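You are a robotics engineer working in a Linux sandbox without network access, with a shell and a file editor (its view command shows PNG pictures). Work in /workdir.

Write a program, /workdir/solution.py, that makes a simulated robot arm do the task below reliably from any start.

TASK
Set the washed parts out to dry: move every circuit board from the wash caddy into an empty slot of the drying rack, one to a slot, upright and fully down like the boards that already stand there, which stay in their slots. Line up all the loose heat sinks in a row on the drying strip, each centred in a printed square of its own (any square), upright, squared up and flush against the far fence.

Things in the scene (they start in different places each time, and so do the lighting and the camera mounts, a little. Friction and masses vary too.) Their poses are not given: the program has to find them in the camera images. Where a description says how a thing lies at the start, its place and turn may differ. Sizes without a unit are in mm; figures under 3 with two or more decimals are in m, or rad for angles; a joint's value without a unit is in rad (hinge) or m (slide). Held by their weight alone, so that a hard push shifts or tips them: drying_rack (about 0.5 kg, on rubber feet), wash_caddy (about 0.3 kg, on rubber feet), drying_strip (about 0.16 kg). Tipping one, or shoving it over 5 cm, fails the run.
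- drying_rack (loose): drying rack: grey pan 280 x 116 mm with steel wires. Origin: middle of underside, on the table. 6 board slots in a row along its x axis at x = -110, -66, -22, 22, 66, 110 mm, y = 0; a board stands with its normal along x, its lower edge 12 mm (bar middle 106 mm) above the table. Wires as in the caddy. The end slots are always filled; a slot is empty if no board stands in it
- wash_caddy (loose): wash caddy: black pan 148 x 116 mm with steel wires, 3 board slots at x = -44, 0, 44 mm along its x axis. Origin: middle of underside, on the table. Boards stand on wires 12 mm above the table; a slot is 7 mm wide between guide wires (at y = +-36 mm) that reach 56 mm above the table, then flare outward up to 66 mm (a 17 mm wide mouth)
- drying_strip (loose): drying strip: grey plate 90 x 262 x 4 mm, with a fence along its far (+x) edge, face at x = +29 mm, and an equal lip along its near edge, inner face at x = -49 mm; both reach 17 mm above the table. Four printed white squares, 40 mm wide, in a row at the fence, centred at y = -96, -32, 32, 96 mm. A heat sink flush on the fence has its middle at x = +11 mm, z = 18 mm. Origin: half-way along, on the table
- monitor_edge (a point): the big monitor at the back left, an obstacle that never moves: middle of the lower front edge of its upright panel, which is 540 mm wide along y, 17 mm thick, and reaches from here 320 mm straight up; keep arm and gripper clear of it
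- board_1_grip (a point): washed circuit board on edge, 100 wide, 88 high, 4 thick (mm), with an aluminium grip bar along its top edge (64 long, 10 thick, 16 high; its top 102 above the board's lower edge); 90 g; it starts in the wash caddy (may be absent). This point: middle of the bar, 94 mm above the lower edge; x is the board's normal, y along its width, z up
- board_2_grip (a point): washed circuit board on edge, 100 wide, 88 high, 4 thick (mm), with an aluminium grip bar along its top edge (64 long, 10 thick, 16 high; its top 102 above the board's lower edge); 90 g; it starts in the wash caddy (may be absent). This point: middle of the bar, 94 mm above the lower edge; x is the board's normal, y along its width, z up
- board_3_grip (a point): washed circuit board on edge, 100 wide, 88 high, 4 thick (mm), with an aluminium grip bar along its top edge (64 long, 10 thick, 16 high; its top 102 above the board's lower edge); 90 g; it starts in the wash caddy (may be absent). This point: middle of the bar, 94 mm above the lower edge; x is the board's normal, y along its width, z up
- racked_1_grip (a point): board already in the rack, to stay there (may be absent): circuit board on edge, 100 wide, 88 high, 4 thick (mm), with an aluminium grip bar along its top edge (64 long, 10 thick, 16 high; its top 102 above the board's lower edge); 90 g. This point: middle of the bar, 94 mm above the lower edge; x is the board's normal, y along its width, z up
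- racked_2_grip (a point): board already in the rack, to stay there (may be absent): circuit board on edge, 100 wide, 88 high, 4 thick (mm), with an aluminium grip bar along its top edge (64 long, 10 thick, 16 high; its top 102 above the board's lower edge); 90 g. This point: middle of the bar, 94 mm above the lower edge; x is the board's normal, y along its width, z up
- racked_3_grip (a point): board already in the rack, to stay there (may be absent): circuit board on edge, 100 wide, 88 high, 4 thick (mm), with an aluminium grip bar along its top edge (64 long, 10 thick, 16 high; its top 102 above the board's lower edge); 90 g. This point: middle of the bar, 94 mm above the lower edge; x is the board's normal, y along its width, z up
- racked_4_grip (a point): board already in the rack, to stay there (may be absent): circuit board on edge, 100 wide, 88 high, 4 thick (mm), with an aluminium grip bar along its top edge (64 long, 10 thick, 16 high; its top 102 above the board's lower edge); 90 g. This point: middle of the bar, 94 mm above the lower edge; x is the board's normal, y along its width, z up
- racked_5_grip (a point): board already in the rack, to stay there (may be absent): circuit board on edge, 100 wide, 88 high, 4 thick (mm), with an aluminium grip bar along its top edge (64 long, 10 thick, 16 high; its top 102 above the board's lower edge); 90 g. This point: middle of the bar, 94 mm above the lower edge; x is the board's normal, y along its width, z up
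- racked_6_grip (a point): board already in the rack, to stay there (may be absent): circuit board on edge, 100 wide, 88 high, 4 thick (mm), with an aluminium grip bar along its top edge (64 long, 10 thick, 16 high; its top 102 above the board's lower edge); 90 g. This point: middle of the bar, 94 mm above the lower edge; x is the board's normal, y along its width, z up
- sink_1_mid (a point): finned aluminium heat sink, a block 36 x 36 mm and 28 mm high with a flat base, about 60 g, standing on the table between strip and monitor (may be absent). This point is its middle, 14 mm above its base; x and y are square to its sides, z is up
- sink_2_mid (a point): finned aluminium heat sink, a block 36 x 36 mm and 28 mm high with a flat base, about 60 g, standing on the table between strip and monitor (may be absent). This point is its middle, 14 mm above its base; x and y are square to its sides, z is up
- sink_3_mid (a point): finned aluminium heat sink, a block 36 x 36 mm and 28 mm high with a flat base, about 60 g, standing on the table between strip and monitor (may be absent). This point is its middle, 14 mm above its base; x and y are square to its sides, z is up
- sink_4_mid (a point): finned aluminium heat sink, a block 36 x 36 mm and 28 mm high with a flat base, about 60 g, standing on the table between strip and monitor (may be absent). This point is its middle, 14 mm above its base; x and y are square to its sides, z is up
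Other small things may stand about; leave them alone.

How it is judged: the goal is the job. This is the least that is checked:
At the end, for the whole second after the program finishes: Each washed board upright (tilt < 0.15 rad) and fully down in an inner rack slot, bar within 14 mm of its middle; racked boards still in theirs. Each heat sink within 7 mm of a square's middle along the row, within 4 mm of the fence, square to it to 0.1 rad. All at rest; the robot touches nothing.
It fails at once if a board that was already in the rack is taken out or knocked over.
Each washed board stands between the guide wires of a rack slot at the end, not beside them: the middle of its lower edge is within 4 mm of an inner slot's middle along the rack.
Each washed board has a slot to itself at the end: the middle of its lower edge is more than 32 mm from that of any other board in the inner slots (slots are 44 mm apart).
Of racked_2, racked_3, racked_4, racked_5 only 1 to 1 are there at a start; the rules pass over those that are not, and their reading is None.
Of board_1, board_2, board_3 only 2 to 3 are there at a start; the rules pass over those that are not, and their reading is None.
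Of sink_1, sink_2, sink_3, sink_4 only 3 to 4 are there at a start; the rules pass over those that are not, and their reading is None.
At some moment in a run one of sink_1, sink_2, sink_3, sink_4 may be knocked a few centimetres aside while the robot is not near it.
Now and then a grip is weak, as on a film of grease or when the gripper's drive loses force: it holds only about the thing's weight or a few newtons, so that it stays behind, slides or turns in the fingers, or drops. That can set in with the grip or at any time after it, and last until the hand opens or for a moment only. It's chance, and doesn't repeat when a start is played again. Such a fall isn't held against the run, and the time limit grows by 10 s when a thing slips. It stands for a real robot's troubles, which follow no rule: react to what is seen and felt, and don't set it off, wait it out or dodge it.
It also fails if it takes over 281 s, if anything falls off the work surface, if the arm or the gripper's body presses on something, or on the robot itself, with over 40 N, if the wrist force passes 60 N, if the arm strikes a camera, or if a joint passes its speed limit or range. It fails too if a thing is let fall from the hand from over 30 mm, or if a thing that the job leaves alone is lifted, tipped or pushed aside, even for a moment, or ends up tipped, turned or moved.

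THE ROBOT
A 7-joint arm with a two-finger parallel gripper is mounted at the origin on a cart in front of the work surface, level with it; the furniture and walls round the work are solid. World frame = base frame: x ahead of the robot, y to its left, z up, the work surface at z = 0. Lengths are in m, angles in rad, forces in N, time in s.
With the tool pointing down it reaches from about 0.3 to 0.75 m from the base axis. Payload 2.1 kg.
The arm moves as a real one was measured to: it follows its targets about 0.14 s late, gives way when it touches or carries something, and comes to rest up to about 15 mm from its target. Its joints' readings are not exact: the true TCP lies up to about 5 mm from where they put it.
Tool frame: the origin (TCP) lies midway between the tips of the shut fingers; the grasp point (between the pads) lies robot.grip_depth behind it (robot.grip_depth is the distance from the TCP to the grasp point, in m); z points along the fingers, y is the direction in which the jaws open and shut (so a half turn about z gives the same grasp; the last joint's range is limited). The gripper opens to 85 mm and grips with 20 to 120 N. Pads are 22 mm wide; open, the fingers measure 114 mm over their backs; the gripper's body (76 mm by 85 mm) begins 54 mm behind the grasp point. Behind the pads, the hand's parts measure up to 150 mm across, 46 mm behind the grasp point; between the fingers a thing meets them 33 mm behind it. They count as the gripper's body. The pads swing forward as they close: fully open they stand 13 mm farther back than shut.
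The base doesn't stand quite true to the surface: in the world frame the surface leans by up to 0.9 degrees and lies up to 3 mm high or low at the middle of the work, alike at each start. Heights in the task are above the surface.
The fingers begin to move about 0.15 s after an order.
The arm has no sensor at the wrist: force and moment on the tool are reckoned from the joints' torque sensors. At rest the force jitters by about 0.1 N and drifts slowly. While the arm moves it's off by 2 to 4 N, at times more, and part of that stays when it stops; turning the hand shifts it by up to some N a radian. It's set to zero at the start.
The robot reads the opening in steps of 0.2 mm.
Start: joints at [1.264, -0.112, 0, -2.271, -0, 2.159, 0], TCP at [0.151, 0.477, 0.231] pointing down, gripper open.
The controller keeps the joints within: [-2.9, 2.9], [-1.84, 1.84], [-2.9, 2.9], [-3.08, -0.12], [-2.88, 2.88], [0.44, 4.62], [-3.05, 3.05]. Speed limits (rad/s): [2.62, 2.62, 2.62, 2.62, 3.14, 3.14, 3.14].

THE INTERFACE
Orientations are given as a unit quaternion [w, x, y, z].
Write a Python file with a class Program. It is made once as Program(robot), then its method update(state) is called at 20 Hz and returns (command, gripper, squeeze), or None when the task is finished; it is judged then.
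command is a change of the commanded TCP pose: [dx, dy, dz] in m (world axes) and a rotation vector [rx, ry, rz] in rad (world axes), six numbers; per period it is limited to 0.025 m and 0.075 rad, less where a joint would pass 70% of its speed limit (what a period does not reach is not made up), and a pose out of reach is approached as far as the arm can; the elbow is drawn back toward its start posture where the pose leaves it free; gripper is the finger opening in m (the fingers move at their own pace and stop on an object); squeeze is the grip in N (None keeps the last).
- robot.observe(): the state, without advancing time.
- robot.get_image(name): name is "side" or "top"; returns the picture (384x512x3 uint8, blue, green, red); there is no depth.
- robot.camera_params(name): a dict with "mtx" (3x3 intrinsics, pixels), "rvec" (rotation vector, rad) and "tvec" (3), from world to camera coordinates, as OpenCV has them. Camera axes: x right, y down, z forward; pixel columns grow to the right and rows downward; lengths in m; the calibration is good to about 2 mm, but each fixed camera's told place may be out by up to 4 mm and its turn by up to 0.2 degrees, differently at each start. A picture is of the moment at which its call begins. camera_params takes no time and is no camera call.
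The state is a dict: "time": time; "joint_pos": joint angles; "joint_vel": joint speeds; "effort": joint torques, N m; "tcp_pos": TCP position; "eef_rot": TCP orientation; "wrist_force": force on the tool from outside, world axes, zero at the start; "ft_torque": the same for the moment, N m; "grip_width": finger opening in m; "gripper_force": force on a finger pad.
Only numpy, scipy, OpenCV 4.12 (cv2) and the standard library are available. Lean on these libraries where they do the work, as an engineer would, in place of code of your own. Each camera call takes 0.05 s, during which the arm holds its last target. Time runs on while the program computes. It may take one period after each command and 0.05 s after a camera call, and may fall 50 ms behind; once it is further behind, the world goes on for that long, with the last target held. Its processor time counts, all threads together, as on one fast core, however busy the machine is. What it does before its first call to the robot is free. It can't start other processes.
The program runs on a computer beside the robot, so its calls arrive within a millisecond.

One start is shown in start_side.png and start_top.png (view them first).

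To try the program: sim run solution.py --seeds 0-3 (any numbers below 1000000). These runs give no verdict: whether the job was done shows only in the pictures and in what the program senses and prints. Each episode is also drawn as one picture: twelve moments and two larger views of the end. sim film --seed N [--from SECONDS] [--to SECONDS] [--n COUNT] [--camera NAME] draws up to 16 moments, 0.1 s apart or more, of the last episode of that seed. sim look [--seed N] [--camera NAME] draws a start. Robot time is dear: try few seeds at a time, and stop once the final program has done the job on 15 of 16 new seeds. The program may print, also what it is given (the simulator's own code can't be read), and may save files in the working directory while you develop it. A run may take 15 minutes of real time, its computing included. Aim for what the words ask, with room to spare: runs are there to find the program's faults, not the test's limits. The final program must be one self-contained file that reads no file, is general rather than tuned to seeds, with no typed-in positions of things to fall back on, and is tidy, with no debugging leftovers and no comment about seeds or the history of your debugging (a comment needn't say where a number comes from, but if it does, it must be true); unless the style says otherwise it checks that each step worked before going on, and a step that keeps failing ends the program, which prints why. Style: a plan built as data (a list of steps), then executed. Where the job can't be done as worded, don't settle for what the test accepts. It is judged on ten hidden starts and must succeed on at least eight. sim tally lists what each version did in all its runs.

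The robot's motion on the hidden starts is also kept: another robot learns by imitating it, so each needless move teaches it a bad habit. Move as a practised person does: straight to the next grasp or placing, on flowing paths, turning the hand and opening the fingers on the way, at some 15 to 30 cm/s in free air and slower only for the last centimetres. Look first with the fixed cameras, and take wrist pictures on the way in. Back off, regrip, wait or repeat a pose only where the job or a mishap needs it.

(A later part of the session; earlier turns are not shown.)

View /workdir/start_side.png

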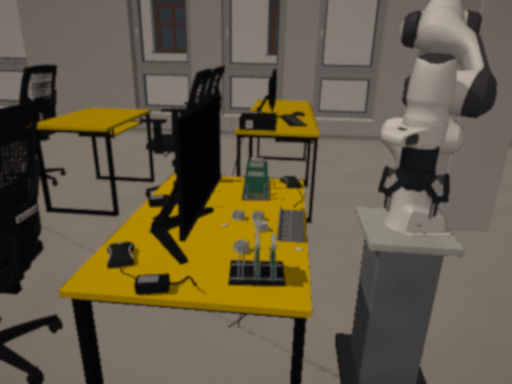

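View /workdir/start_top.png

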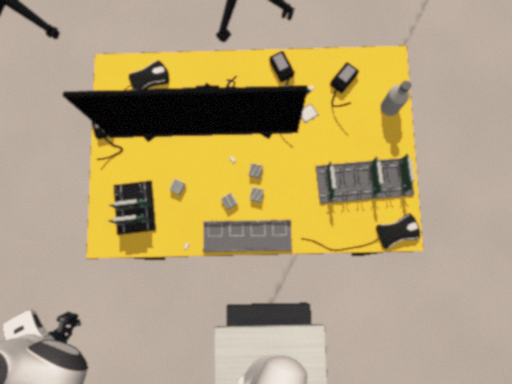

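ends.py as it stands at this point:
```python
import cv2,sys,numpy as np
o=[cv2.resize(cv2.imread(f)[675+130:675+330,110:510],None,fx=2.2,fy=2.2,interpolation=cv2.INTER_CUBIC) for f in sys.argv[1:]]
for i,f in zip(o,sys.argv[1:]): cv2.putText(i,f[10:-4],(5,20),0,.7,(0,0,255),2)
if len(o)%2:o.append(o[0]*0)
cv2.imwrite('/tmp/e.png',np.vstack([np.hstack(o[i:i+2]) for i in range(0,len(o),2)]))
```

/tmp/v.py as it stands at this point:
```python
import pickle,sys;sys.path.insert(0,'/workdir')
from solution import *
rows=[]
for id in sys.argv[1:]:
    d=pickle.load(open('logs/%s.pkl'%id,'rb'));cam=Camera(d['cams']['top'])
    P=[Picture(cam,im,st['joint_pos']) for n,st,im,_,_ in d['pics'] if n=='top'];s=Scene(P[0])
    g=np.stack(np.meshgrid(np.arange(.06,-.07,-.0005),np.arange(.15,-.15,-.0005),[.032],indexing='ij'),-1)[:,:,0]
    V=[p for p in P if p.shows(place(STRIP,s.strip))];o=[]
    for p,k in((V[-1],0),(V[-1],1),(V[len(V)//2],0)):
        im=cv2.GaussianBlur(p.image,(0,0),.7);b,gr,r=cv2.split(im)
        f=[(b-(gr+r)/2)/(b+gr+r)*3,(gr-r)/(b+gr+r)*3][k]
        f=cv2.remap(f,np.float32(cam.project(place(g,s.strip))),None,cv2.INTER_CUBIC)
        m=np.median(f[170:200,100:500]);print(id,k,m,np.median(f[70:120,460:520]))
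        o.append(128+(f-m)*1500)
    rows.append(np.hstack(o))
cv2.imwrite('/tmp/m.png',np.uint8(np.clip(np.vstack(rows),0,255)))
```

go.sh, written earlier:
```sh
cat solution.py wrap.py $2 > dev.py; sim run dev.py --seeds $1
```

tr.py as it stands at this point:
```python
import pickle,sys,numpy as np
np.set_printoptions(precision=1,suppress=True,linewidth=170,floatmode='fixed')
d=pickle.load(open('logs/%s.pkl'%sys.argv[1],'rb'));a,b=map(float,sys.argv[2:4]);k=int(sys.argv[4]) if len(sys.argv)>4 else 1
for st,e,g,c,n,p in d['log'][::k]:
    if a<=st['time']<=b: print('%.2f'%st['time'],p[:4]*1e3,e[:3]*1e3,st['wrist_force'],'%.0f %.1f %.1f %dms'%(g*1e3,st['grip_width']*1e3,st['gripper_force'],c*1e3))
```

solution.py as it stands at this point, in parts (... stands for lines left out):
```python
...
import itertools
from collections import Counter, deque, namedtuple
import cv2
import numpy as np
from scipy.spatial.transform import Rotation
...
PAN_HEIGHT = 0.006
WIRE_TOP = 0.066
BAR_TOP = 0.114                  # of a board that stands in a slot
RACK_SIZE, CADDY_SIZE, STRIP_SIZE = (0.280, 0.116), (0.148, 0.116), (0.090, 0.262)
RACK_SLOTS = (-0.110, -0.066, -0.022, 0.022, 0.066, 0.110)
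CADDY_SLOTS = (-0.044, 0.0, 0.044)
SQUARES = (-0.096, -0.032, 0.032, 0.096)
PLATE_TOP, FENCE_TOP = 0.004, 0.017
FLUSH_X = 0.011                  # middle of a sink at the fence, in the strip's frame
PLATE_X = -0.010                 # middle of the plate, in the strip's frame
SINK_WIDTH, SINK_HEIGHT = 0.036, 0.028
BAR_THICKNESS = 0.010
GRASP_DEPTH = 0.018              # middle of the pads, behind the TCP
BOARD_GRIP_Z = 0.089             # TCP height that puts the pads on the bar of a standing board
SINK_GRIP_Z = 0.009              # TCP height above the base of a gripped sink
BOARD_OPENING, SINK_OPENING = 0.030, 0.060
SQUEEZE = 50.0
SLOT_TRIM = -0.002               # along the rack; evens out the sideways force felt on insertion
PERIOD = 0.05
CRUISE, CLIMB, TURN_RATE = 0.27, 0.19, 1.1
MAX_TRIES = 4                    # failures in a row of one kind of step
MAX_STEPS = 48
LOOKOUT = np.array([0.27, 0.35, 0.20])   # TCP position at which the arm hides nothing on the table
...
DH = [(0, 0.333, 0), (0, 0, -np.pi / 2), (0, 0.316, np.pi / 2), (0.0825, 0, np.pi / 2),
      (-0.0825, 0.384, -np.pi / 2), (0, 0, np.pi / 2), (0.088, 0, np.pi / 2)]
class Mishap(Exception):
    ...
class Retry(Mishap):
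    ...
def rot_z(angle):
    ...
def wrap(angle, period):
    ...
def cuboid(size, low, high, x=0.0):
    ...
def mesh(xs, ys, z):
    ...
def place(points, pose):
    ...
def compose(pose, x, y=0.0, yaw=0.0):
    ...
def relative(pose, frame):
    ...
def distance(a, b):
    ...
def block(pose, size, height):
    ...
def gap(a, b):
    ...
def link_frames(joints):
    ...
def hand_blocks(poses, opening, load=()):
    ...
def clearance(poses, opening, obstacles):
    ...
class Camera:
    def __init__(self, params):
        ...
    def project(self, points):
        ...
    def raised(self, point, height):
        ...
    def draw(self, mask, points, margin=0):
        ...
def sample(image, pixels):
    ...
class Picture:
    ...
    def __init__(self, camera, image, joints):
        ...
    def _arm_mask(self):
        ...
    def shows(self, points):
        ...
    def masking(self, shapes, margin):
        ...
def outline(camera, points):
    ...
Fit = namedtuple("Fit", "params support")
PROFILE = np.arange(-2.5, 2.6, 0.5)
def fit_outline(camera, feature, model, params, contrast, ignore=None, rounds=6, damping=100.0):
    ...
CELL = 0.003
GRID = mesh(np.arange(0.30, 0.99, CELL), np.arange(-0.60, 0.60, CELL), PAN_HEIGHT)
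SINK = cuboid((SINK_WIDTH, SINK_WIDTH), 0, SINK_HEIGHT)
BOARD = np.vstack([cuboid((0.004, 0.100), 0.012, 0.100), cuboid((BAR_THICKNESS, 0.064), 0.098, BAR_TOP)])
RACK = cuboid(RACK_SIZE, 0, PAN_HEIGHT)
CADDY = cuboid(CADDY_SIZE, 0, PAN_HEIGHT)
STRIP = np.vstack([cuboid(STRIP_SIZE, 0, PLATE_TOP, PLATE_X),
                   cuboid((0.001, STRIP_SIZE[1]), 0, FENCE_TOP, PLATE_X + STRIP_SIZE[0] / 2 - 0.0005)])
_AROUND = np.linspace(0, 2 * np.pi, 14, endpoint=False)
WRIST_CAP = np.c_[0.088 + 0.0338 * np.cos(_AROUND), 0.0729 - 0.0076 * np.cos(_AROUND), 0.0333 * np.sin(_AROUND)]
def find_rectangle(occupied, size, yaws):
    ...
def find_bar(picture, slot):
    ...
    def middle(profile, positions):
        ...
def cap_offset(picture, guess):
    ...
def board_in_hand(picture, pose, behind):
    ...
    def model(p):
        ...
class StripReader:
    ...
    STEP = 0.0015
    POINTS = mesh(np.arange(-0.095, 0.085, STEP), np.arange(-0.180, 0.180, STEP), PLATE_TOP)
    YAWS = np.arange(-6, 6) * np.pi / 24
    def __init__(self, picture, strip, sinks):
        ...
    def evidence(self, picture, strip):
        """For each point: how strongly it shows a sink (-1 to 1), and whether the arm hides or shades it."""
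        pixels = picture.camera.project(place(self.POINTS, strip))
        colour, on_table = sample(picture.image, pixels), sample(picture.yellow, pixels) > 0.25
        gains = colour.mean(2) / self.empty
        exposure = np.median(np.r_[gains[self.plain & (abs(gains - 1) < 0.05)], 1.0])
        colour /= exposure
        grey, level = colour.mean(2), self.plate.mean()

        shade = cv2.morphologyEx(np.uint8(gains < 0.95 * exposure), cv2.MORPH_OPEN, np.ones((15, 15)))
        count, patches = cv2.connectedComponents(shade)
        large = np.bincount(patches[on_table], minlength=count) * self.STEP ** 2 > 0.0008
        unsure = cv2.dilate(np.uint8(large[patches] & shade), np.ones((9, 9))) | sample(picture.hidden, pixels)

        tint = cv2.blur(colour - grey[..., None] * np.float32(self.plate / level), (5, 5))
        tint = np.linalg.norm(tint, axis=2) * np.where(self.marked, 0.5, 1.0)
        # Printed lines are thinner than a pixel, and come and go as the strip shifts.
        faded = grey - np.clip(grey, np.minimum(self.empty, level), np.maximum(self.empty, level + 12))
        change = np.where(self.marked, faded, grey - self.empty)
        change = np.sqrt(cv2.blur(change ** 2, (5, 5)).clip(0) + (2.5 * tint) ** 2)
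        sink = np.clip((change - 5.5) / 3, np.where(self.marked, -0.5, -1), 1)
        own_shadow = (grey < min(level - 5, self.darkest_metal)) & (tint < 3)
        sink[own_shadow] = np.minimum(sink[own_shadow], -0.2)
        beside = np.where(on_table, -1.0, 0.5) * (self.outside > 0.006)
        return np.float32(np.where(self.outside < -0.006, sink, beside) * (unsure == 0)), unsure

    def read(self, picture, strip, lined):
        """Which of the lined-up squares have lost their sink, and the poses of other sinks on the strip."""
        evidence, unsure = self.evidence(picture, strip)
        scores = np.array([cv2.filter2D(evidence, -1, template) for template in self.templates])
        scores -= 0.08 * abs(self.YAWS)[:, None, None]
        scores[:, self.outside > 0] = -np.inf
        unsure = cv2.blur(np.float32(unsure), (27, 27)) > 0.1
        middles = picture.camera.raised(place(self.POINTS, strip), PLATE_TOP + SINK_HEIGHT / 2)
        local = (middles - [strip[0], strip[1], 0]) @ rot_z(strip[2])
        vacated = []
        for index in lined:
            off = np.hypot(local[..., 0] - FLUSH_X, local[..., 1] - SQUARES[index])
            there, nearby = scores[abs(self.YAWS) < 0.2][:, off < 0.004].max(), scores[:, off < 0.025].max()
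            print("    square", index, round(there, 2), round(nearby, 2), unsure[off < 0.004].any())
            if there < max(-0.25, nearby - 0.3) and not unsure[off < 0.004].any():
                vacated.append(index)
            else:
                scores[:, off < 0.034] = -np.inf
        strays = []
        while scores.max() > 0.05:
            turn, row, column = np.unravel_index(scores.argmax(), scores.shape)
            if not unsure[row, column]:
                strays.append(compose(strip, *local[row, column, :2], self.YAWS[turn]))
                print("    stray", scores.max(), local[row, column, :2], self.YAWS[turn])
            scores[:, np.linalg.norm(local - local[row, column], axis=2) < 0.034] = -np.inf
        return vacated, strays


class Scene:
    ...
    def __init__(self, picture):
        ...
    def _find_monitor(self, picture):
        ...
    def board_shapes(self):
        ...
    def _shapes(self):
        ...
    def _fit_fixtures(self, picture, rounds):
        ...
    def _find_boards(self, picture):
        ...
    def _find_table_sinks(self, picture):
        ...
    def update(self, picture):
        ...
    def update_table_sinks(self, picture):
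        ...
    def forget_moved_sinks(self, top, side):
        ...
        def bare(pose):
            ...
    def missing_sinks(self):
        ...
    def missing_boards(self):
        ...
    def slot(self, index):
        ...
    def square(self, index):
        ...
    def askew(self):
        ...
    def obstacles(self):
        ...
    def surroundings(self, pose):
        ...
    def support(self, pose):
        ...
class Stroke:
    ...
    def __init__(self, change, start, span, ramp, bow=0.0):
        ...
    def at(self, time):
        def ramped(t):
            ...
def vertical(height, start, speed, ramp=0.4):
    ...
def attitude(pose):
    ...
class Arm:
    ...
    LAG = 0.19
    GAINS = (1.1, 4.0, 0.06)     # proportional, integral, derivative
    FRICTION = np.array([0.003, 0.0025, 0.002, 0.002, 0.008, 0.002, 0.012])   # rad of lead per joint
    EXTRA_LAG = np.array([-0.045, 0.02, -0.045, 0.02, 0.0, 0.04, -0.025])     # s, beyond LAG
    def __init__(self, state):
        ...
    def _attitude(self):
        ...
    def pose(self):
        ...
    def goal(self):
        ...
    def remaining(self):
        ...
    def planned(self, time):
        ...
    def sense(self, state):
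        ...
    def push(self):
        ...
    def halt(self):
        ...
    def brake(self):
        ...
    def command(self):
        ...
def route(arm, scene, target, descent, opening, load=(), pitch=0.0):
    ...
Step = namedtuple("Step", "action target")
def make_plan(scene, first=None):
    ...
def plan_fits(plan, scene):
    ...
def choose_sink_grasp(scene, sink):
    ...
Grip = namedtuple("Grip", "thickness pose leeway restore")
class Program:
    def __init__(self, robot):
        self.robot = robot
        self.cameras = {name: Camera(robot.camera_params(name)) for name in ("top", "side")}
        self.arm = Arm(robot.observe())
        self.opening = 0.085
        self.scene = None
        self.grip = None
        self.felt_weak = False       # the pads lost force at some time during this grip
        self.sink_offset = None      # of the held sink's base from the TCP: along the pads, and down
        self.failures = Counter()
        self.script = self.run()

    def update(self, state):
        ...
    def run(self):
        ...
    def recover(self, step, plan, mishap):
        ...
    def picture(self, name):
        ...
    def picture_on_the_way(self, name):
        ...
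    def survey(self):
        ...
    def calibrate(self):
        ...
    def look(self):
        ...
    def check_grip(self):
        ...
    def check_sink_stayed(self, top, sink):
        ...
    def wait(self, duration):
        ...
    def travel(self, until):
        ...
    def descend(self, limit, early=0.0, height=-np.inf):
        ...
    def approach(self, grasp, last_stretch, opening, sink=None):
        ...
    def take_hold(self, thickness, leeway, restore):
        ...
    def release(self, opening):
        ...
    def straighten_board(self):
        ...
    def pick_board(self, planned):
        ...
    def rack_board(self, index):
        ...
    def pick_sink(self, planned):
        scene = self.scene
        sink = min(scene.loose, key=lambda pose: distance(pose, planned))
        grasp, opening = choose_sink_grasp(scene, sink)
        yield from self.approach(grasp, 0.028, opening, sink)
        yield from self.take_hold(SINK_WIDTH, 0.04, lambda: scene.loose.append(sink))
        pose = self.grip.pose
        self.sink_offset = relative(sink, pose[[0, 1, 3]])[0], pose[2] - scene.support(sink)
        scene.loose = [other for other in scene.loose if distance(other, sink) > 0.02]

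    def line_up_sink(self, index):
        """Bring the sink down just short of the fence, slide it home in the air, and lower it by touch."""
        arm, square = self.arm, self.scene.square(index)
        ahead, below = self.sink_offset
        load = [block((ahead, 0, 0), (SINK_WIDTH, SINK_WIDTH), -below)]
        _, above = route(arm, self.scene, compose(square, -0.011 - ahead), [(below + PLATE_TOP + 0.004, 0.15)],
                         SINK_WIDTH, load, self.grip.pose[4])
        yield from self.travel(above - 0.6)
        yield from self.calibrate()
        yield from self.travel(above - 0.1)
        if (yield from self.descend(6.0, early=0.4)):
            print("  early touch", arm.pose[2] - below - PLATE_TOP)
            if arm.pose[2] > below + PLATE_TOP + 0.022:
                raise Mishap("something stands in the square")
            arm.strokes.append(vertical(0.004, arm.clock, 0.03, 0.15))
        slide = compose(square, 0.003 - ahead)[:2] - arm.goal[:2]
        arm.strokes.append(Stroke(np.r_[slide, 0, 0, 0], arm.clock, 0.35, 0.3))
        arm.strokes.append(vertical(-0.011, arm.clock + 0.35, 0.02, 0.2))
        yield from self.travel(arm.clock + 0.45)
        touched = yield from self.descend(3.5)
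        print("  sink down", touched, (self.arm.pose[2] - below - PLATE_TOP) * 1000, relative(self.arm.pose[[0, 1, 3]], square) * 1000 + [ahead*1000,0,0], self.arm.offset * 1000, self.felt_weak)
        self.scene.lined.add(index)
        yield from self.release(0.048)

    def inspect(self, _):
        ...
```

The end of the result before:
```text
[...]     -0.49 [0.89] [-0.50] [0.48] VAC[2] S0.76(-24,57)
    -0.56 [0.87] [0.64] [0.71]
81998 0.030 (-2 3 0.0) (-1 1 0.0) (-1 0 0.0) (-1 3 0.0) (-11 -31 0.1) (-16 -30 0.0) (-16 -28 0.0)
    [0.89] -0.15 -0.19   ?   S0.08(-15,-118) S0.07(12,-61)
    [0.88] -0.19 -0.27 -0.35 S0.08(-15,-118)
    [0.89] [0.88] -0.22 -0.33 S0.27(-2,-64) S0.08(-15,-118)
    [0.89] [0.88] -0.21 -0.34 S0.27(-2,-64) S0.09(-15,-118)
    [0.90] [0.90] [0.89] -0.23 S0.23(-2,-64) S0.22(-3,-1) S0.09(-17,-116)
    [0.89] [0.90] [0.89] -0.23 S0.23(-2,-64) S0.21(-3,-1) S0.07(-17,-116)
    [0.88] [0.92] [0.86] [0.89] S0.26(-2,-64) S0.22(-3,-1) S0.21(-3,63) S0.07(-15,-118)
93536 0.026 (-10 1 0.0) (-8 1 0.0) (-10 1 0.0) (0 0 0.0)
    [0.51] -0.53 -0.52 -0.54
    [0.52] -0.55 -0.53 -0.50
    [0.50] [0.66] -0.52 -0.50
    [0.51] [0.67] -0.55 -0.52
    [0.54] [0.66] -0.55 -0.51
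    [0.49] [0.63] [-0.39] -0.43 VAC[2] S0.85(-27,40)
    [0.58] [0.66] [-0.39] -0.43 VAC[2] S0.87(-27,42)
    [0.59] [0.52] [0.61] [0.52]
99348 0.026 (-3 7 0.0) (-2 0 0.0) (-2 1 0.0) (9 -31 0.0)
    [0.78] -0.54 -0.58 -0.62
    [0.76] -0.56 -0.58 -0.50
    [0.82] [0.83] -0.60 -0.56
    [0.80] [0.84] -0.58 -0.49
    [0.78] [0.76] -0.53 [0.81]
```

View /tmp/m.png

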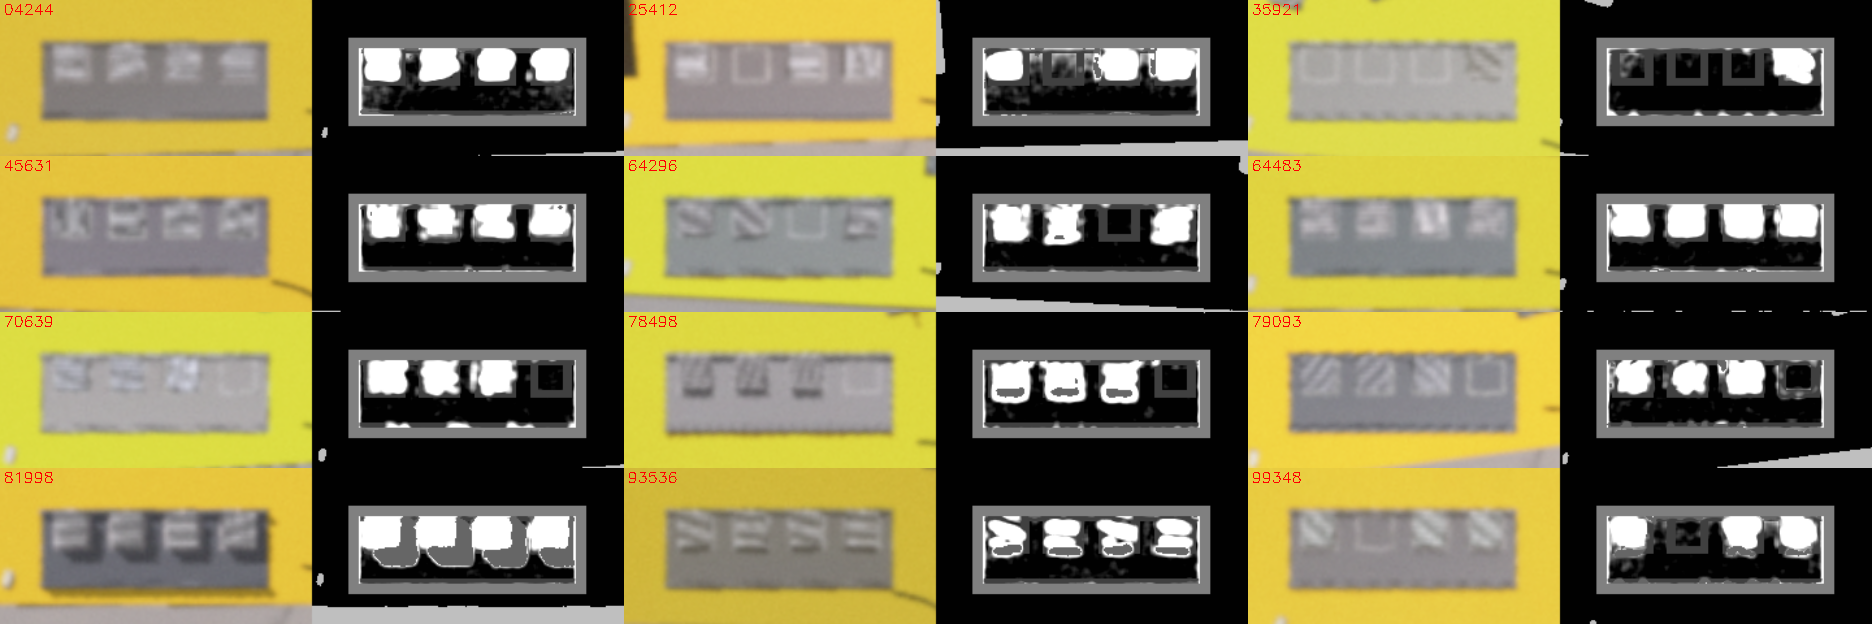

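```bash
cd /workdir; python3 - <<'E'
s=open('solution.py').read()
def rep(a,b):
    global s
    assert s.count(a)==1,(s.count(a),a)
    s=s.replace(a,b)
rep('''        own_shadow = (grey < min(level - 5, self.darkest_metal)) & (tint < 3)
        sink[own_shadow] = np.minimum(sink[own_shadow], -0.2)
''','''        # Shadows are darker than any sink, or else wide and smooth.
        smooth = cv2.blur(grey ** 2, (7, 7)) - cv2.blur(grey, (7, 7)) ** 2 < 3.0 ** 2
        deep = cv2.morphologyEx(np.uint8(grey < min(level - 15, self.darkest_metal - 3)), cv2.MORPH_OPEN, np.ones((3, 3)))
        wide = cv2.morphologyEx(np.uint8(smooth & (grey < level - 3)), cv2.MORPH_OPEN, np.ones((17, 17)))
        shadow = (cv2.dilate(deep, np.ones((5, 5))) | cv2.dilate(wide, np.ones((15, 15))) > 0) & (grey < level)
        sink[shadow] = np.minimum(sink[shadow], -0.3)
''')
rep("max(-0.25, nearby - 0.3)","max(0.0, nearby - 0.3)")
rep("scores.max() > 0.05:","scores.max() > 0.2:")
open('solution.py','w').write(s)
E
python3 bench.py; python3 bench.py v | grep "S\|VAC"; python3 bench.py v | grep -o "\[[-0-9.]*\]" | sort | uniq | tr -d '[]' | sort -n | head -8 | xargs
```

View /tmp/m.png

```text
04244 0.026 (-1 -0 0.0) (-1 -0 0.0) (-1 -1 0.0) (-1 0 0.0)
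25412 0.027 (-1 5 0.0) (-1 -1 0.0) (-1 1 0.0)
35921 0.025 (-3 6 0.0)
45631 0.026 (-3 2 0.0) (-1 1 0.0) (-1 2 0.0) (-3 -1 0.0)
64296 0.026 (-7 3 0.0) (-6 -4 0.0) (-6 0 0.0)
64483 0.026 (-3 -1 0.0) (-3 0 0.0) (-1 0 0.0) (-1 1 0.0)
70639 0.027 (-3 -4 0.0) (-3 -1 0.0) (-3 -1 0.0)
78498 0.027 (-9 -1 0.0) (4 -1 0.0) (6 -5 0.0)
79093 0.026 (-3 -3 0.0) (-1 -3 0.0) (-1 -3 0.0)
81998 0.027 (-1 3 0.0) (-1 1 0.0) (-1 2 0.0) (1 3 0.0)
93536 0.026 (0 2 0.0) (2 1 0.0) (3 1 0.1) (2 0 0.0)
99348 0.026 (-6 4 -0.1) (-4 1 0.0) (-6 2 -0.3)
    [0.87] [0.83] -0.23 [0.72] S0.22(25,-64)
    -0.18 [0.73] -0.63 -0.62 S0.50(17,-66)
    0.48 [0.50] -0.62 -0.61 S0.86(-34,-96) S0.58(1,-97)
      ?   [0.58] [0.62] -0.61 S0.87(-31,-63) S0.61(4,-66)
    -0.49 [0.89] [-0.48] [0.48] VAC[2] S0.77(-24,59)
    [0.46] [0.60] [-0.40] -0.42 VAC[2] S0.87(-26,40)
    [0.54] [0.62] [-0.41] -0.42 VAC[2] S0.87(-26,40)
-0.48 -0.41 -0.40 0.46 0.47 0.48 0.49 0.50
```

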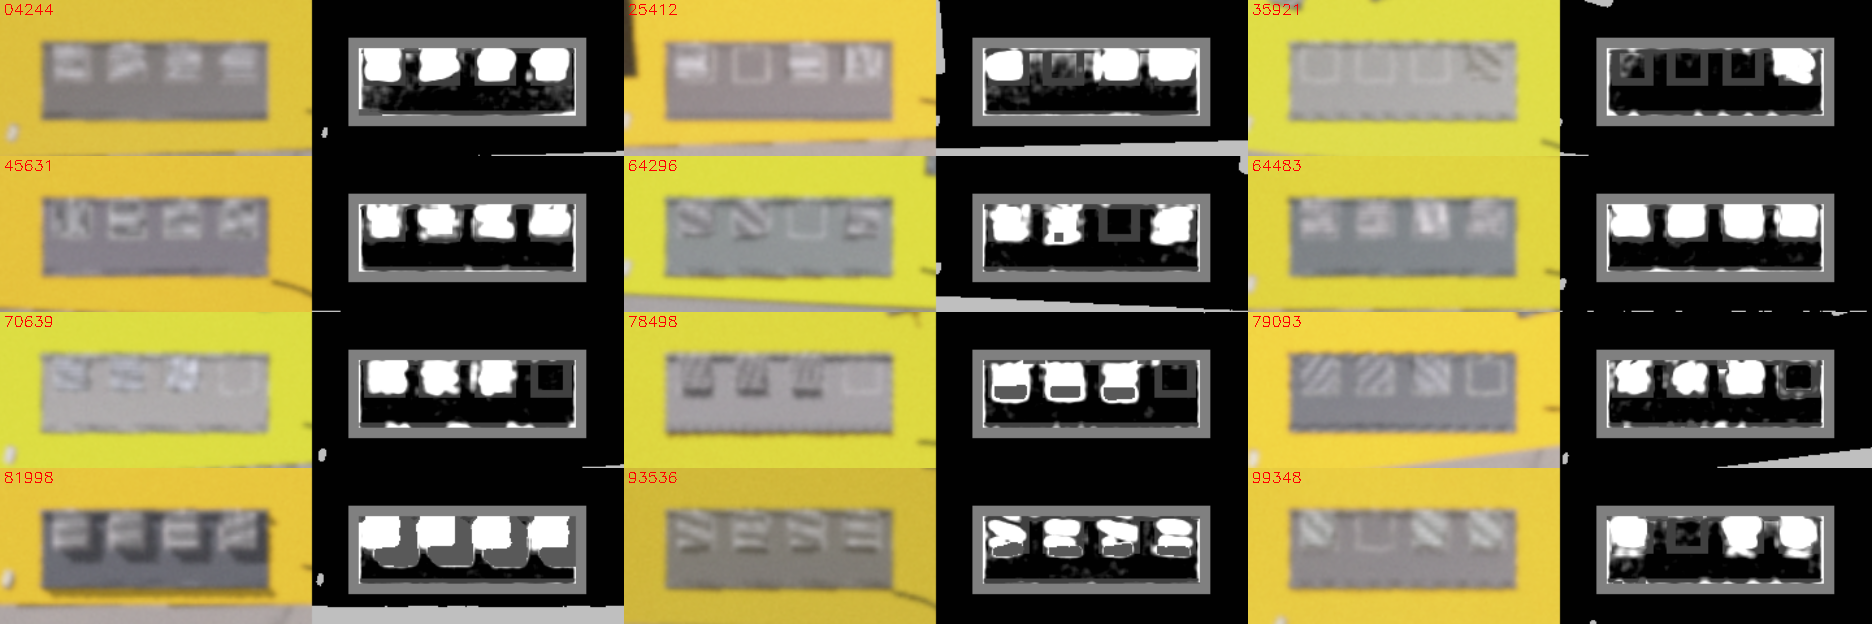

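```bash
cd /workdir; python3 - <<'E'
s=open('solution.py').read()
def rep(a,b):
    global s
    assert s.count(a)==1,(s.count(a),a)
    s=s.replace(a,b)
rep("np.uint8(smooth & (grey < level - 3))","np.uint8(smooth & (sink > -0.5))")
rep("(cv2.dilate(deep, np.ones((5, 5))) | cv2.dilate(wide, np.ones((15, 15))) > 0) & (grey < level)","(cv2.dilate(deep, np.ones((5, 5))) & (grey < level) | cv2.dilate(wide, np.ones((9, 9)))) > 0")
rep("nearby - 0.3)","nearby - 0.35)")
rep("        self.sink_offset = None      # of the held sink's base from the TCP: along the pads, and down\n","        self.sink_offset = None      # of the held sink's base from the TCP: along the pads, down, and its doubt\n")
rep("        self.sink_offset = relative(sink, pose[[0, 1, 3]])[0], pose[2] - scene.support(sink)\n","        doubt = 0.004 if scene.support(sink) else 0.0        # grey on grey is measured less well\n        self.sink_offset = relative(sink, pose[[0, 1, 3]])[0], pose[2] - scene.support(sink), doubt\n")
rep("ahead, below = self","ahead, below, doubt = self")
rep("-0.011 - ahead)","-0.011 - 2 * doubt - ahead)")
rep("0.003 - ahead)","0.003 + doubt - ahead)")
open('solution.py','w').write(s)
E
python3 bench.py; python3 bench.py v | grep "S\|VAC"; python3 bench.py v | grep -o "\[[-0-9.]*\]" | sort | uniq | tr -d '[]' | sort -n | head -8 | xargs
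cat > tx.py <<'E'
import pickle,sys,numpy as np
for id in sys.argv[1:]:
    d=pickle.load(open('logs/%s.pkl'%id,'rb'));cur=[];o=[]
    for st,e,g,c,n,p in d['log']:
        if g==0 and p[1]<-.1 and p[2]<.2 and st['grip_width']<.015: cur.append([p[2],st['ft_torque'][0]])
        elif cur:
            a=np.array(cur);cur=[]
            if a[-1,0]<.1:o.append(round(a[(a[:,0]<.128)&(a[:,0]>.096),1].mean()-a[(a[:,0]<.17)&(a[:,0]>.142),1].mean(),2))
    print(id,*o,end=' | ')
E
python3 tx.py 64483 99348 79093 35921 64296 93536 45631 04244
cat > drop.py <<'E'

_P2=Program
class Program(_P2):
    n=0
    def run(s):
        s.survey();s.scene.washed={};s.scene.board_count=len(s.scene.racked)
        p=[x for x in make_plan(s.scene) if 'sink' in x.action]
        for i in range(0,6,2):
            try:
                yield from s.pick_sink(p[i].target);t=s.arm.clock+[.55,.8,1.05][(i//2+int(s._id))%3]
                for _ in s.line_up_sink(p[i+1].target):
                    if s.arm.clock>t: break
                    yield
                print('drop',s.arm.pose)
                s.opening=.06;s.grip=None;yield from s.wait(.25);s.arm.brake();s.scene.loose.append(s.arm.pose[[0,1,3]]);yield from s.wait(.4)
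            except Mishap as m: print(m)
        s.scene.board_count=0
        try: yield from s.inspect(None)
        except Mishap as m: print(m)
        print('loose',s.scene.loose);s.picture('side')
E
sh go.sh 20-23 drop.py > out.txt; grep -v "printed\|peaks\|grasp" out.txt; python3 ends.py $(grep -o "pics/film.*png" out.txt)
```

View /tmp/e.png

```text
04244 0.029 (-1 -0 0.0) (-1 -0 0.0) (-1 -1 0.0) (-1 0 0.0)
25412 0.028 (-1 5 0.0) (-1 -1 0.0) (-1 1 0.0)
35921 0.027 (-3 6 0.0)
45631 0.028 (-3 2 0.0) (-1 1 0.0) (-1 2 0.0) (-3 -1 0.0)
64296 0.027 (-7 3 0.0) (-6 -4 0.0) (-6 0 0.0)
64483 0.028 (-3 -1 0.0) (-3 0 0.0) (-1 0 0.0) (-1 1 0.0)
70639 0.028 (-3 -4 0.0) (-3 -1 0.0) (-3 -1 0.0)
78498 0.027 (-9 -1 0.0) (4 -1 0.0) (6 -5 0.0)
79093 0.027 (-3 -3 0.0) (-1 -3 0.0) (-1 -3 0.0)
81998 0.027 (-1 3 0.0) (-1 1 0.0) (-1 2 0.0) (1 3 0.0)
93536 0.027 (0 2 0.0) (2 1 0.0) (3 1 0.1) (2 0 0.0)
99348 0.028 (-6 4 -0.1) (-4 1 0.0) (-6 2 -0.3)
    [0.87] [0.83] -0.23 [0.72] S0.22(25,-64)
    -0.12 [0.80] -0.63 -0.62 S0.89(-30,-100) S0.61(14,-66) S0.33(-23,-29)
    0.48 [0.50] -0.62 -0.61 S0.86(-34,-96) S0.58(1,-97)
      ?   [0.58] [0.62] -0.61 S0.87(-31,-63) S0.61(4,-66)
    -0.49 [0.89] [-0.48] [0.48] VAC[2] S0.77(-24,59)
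    [0.46] [0.60] [-0.40] -0.42 VAC[2] S0.87(-26,40)
    [0.54] [0.62] [-0.41] -0.42 VAC[2] S0.87(-26,40)
-0.48 -0.41 -0.40 0.46 0.47 0.48 0.49 0.50
64483 -0.27 0.07 -0.36 | 99348 -0.16 0.01 | 79093 -0.01 -0.04 -0.09 | 35921 -0.12 | 64296 0.07 0.1 0.01 | 93536 -0.29 0.14 -0.42 | 45631 0.01 -0.25 -0.29 | 04244 0.04 0.02 | seed 20: ran (11.03 s, 0.08 s of it while the program computed)
    log 29674
    drop [ 0.488  0.024  0.046 -0.063 -0.   ]
    drop [ 0.45   0.103  0.045 -0.041  0.002]
    the hand met something on its way
    the hand met something on its way
    loose [array([ 0.585,  0.23 , -0.966]), array([ 0.439,  0.021, -0.053]), array([ 0.432,  0.082, -0.054])]
seed 21: ran (16.73 s, 0.08 s of it while the program computed)
    log 55219
    drop [ 0.54   0.023  0.047  0.126 -0.002]
    drop [0.508 0.099 0.041 0.022 0.002]
    drop [ 0.592  0.209  0.024  0.145 -0.001]
        stray 0.7420965 [-0.007  0.044] 0.0
        stray 0.52326596 [-0.007 -0.029] 0.0
    loose [array([0.562, 0.18 , 1.005]), array([0.496, 0.109, 0.042]), array([0.499, 0.037, 0.042])]
seed 22: ran (16.77 s, 0.07 s of it while the program computed)
    log 21787
    drop [ 0.486  0.015  0.046  0.181 -0.003]
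    drop [ 0.451  0.098  0.043 -0.106 -0.001]
    drop [ 0.528  0.205  0.023  0.303 -0.002]
        stray 0.9591509 [-0.     0.022] 0.0
        stray 0.89013994 [-0.01  -0.039] 0.0
    loose [array([0.504, 0.181, 0.043]), array([ 0.437,  0.084, -0.102]), array([ 0.421,  0.024, -0.102])]
seed 23: ran (11.23 s, 0.08 s of it while the program computed)
    log 84445
    drop [ 0.472 -0.024  0.046  0.14  -0.   ]
    drop [ 0.451  0.032  0.049 -0.068  0.003]
    the hand met something on its way
    the hand met something on its way
    loose [array([ 0.547,  0.259, -0.059]), array([0.555, 0.172, 0.021]), array([ 0.435, -0.03 , -0.   ]), array([ 0.428,  0.03 , -0.047])]
seed 20 drawn, picture: /workdir/pics/film_48_20.png
seed 21 drawn, picture: /workdir/pics/film_48_21.png
seed 22 drawn, picture: /workdir/pics/film_48_22.png
seed 23 drawn, picture: /workdir/pics/film_48_23.png
4 run
```

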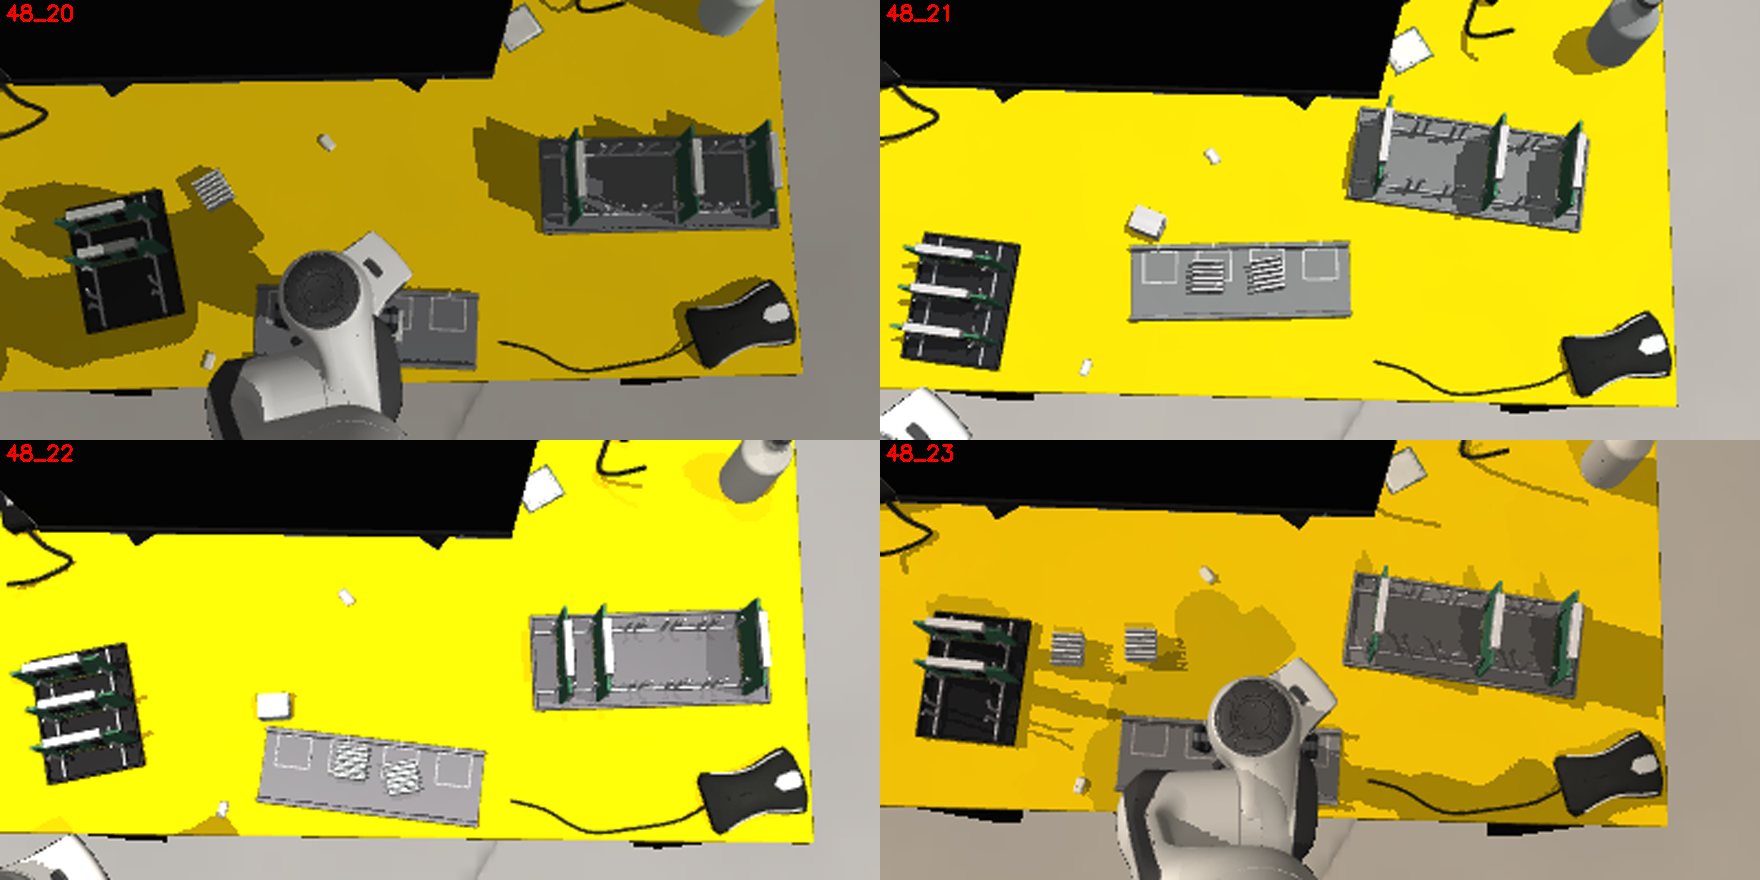

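```bash
cd /workdir; cat > /tmp/v.py <<'E'
import pickle,sys,glob;sys.path.insert(0,'/workdir')
import solution
from solution import *
solution.print=lambda *a:None
np.set_printoptions(precision=1,suppress=True,linewidth=170)
top=mesh(*[np.linspace(-.009,.009,10)]*2,.03)
def desc(p,k):
    f=max((fit_outline(p.camera,p.yellow,lambda q:place(cuboid(q[3:],0,.03),q),[*k[:2],k[2]+a,.034,.034],.25,damping=3.,rounds=10) for a in (0,)),key=lambda f:f.support)
    v=sample(p.green,p.camera.project(place(top,f.params)))
    return '%s s%.2f b%.2f sd%.1f'%(f.params[3:]*1e3,f.support,v.mean()/p.light,v.std())
o=[]
for id,k in(('55219',[.562,.18,1.005]),('21787',[.504,.181,.043])):
    d=pickle.load(open('logs/%s.pkl'%id,'rb'))
    for c in('top','side'):
        cam=Camera(d['cams'][c]);n,st,im,_,_=[x for x in d['pics'] if x[0]==c][-1];p=Picture(cam,im,st['joint_pos'])
        if c=='top':print('tipped',desc(p,k))
        o.append(cv2.resize(cv2.getRectSubPix(im,(40,40),tuple(cam.project([*k[:2],.015]))),None,fx=10,fy=10,interpolation=cv2.INTER_CUBIC))
cv2.imwrite('/tmp/m.png',np.hstack(o))
for f in sorted(glob.glob('logs/[0-9]*.pkl')):
    d=pickle.load(open(f,'rb'));n,st,im,_,_=d['pics'][0];p=Picture(Camera(d['cams'][n]),im,st['joint_pos']);s=Scene(p)
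    print(f[5:10],' | '.join(desc(p,k) for k in s.loose))
E
python3 /tmp/v.py
```

View /tmp/m.png

```text
tipped [38.5 30.9] s0.89 b0.93 sd3.4
tipped [28.3 39.3] s1.00 b0.99 sd0.9
04244 [36.2 34.1] s1.00 b0.82 sd3.4 | [34.7 33.7] s1.00 b0.71 sd13.0 | [35.4 35.6] s1.00 b0.67 sd3.0 | [34.9 35.7] s1.00 b0.67 sd8.6
13523 [36.4 34.5] s1.00 b0.73 sd5.2 | [35.6 35.7] s1.00 b0.62 sd11.4 | [35.7 35.3] s1.00 b0.66 sd6.0
21787 [35.3 35.9] s1.00 b0.61 sd6.3 | [35.1 35.4] s1.00 b0.63 sd11.8 | [35.5 36. ] s1.00 b0.67 sd8.0
25412 [35.4 36.1] s1.00 b0.71 sd10.9 | [36.2 34.8] s1.00 b0.79 sd4.1 | [36.5 35.7] s1.00 b0.75 sd4.0
29674 [38.1 39.5] s1.00 b0.72 sd5.5 | [37.4 37.3] s1.00 b0.69 sd8.9 | [37.1 37.1] s1.00 b0.67 sd8.5
35921 [35.5 34. ] s1.00 b0.69 sd6.5 | [34.9 34.5] s1.00 b0.61 sd11.1 | [35.1 36. ] s1.00 b0.64 sd8.8 | [35.8 34.4] s1.00 b0.54 sd1.4
45631 [34.9 35.2] s1.00 b0.61 sd10.9 | [35.3 35.3] s1.00 b0.63 sd4.0 | [34.4 34.8] s1.00 b0.64 sd14.2 | [34.9 35.3] s1.00 b0.62 sd10.4
49724 [36.3 33.8] s1.00 b0.65 sd6.6 | [36.2 35.8] s1.00 b0.60 sd7.4 | [36.2 35.9] s1.00 b0.64 sd3.0 | [35.9 35.8] s1.00 b0.64 sd7.0
54154 [36.3 33.8] s1.00 b0.73 sd4.6 | [35.6 36. ] s1.00 b0.65 sd4.0 | [35.6 35.8] s1.00 b0.61 sd5.2
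55219 [34.7 35.4] s1.00 b0.59 sd9.5 | [35.9 35.2] s1.00 b0.60 sd8.1 | [35.  36.9] s1.00 b0.58 sd5.0
57962 [36.6 35.6] s1.00 b0.61 sd10.3 | [37.5 32.9] s1.00 b0.62 sd5.5 | [36.3 35. ] s1.00 b0.58 sd15.2
64296 [36.2 35.8] s1.00 b0.59 sd11.3 | [35.9 34.3] s1.00 b0.62 sd12.8 | [36.6 35.2] s1.00 b0.63 sd4.1
64483 [35.4 35.3] s1.00 b0.65 sd3.6 | [35.1 34.1] s1.00 b0.62 sd10.7 | [35.6 34.8] s1.00 b0.69 sd7.1 | [35.1 34.7] s1.00 b0.61 sd16.2
65861 [36.  34.6] s1.00 b0.81 sd5.3 | [35.5 37.1] s1.00 b0.73 sd7.1 | [36.1 36.6] s1.00 b0.72 sd5.1 | [35.8 35.9] s1.00 b0.70 sd2.6
70639 [35.3 35. ] s1.00 b0.62 sd10.9 | [35.4 35.7] s1.00 b0.67 sd9.7 | [35.4 36.3] s1.00 b0.63 sd9.4
78498 [37.1 34.5] s1.00 b0.62 sd3.0 | [36.7 34.5] s1.00 b0.58 sd5.5 | [37.5 35.3] s1.00 b0.62 sd3.3
79093 [36.9 33.8] s1.00 b0.65 sd4.6 | [36.1 36.1] s1.00 b0.64 sd5.6 | [36.1 36.8] s1.00 b0.63 sd14.2
79913 [35.2 37.1] s1.00 b0.66 sd10.8 | [35.1 34.8] s1.00 b0.60 sd4.9 | [35.  35.8] s1.00 b0.59 sd4.2 | [35.3 36.1] s1.00 b0.58 sd5.3
81998 [37.2 32.8] s1.00 b0.65 sd5.5 | [36.4 36.1] s1.00 b0.63 sd5.6 | [35.7 36.7] s1.00 b0.61 sd3.7 | [35.5 36.5] s1.00 b0.60 sd7.8
84445 [36.6 34.8] s1.00 b0.66 sd11.4 | [36.3 37.1] s1.00 b0.61 sd3.4 | [37.4 35.6] s1.00 b0.65 sd11.2 | [37.7 36.4] s1.00 b0.66 sd3.5
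89029 [35.  34.1] s1.00 b0.65 sd17.8 | [35.8 34.3] s1.00 b0.74 sd4.2 | [35.9 35.8] s1.00 b0.75 sd4.6 | [35.3 35.2] s1.00 b0.63 sd7.3
93536 [37.6 34.2] s1.00 b0.67 sd8.3 | [37.2 34.2] s1.00 b0.71 sd2.9 | [37.2 35.9] s1.00 b0.65 sd4.1 | [37.  35.9] s1.00 b0.63 sd10.1
98358 [35.2 35.7] s1.00 b0.62 sd9.3 | [36.4 36.6] s1.00 b0.59 sd3.1 | [34.3 36.1] s1.00 b0.56 sd3.8 | [35.1 35.4] s1.00 b0.64 sd5.4
99348 [36.6 34.4] s1.00 b0.79 sd3.6 | [35.9 36.1] s1.00 b0.72 sd13.2 | [36.1 36.4] s1.00 b0.72 sd4.6
```

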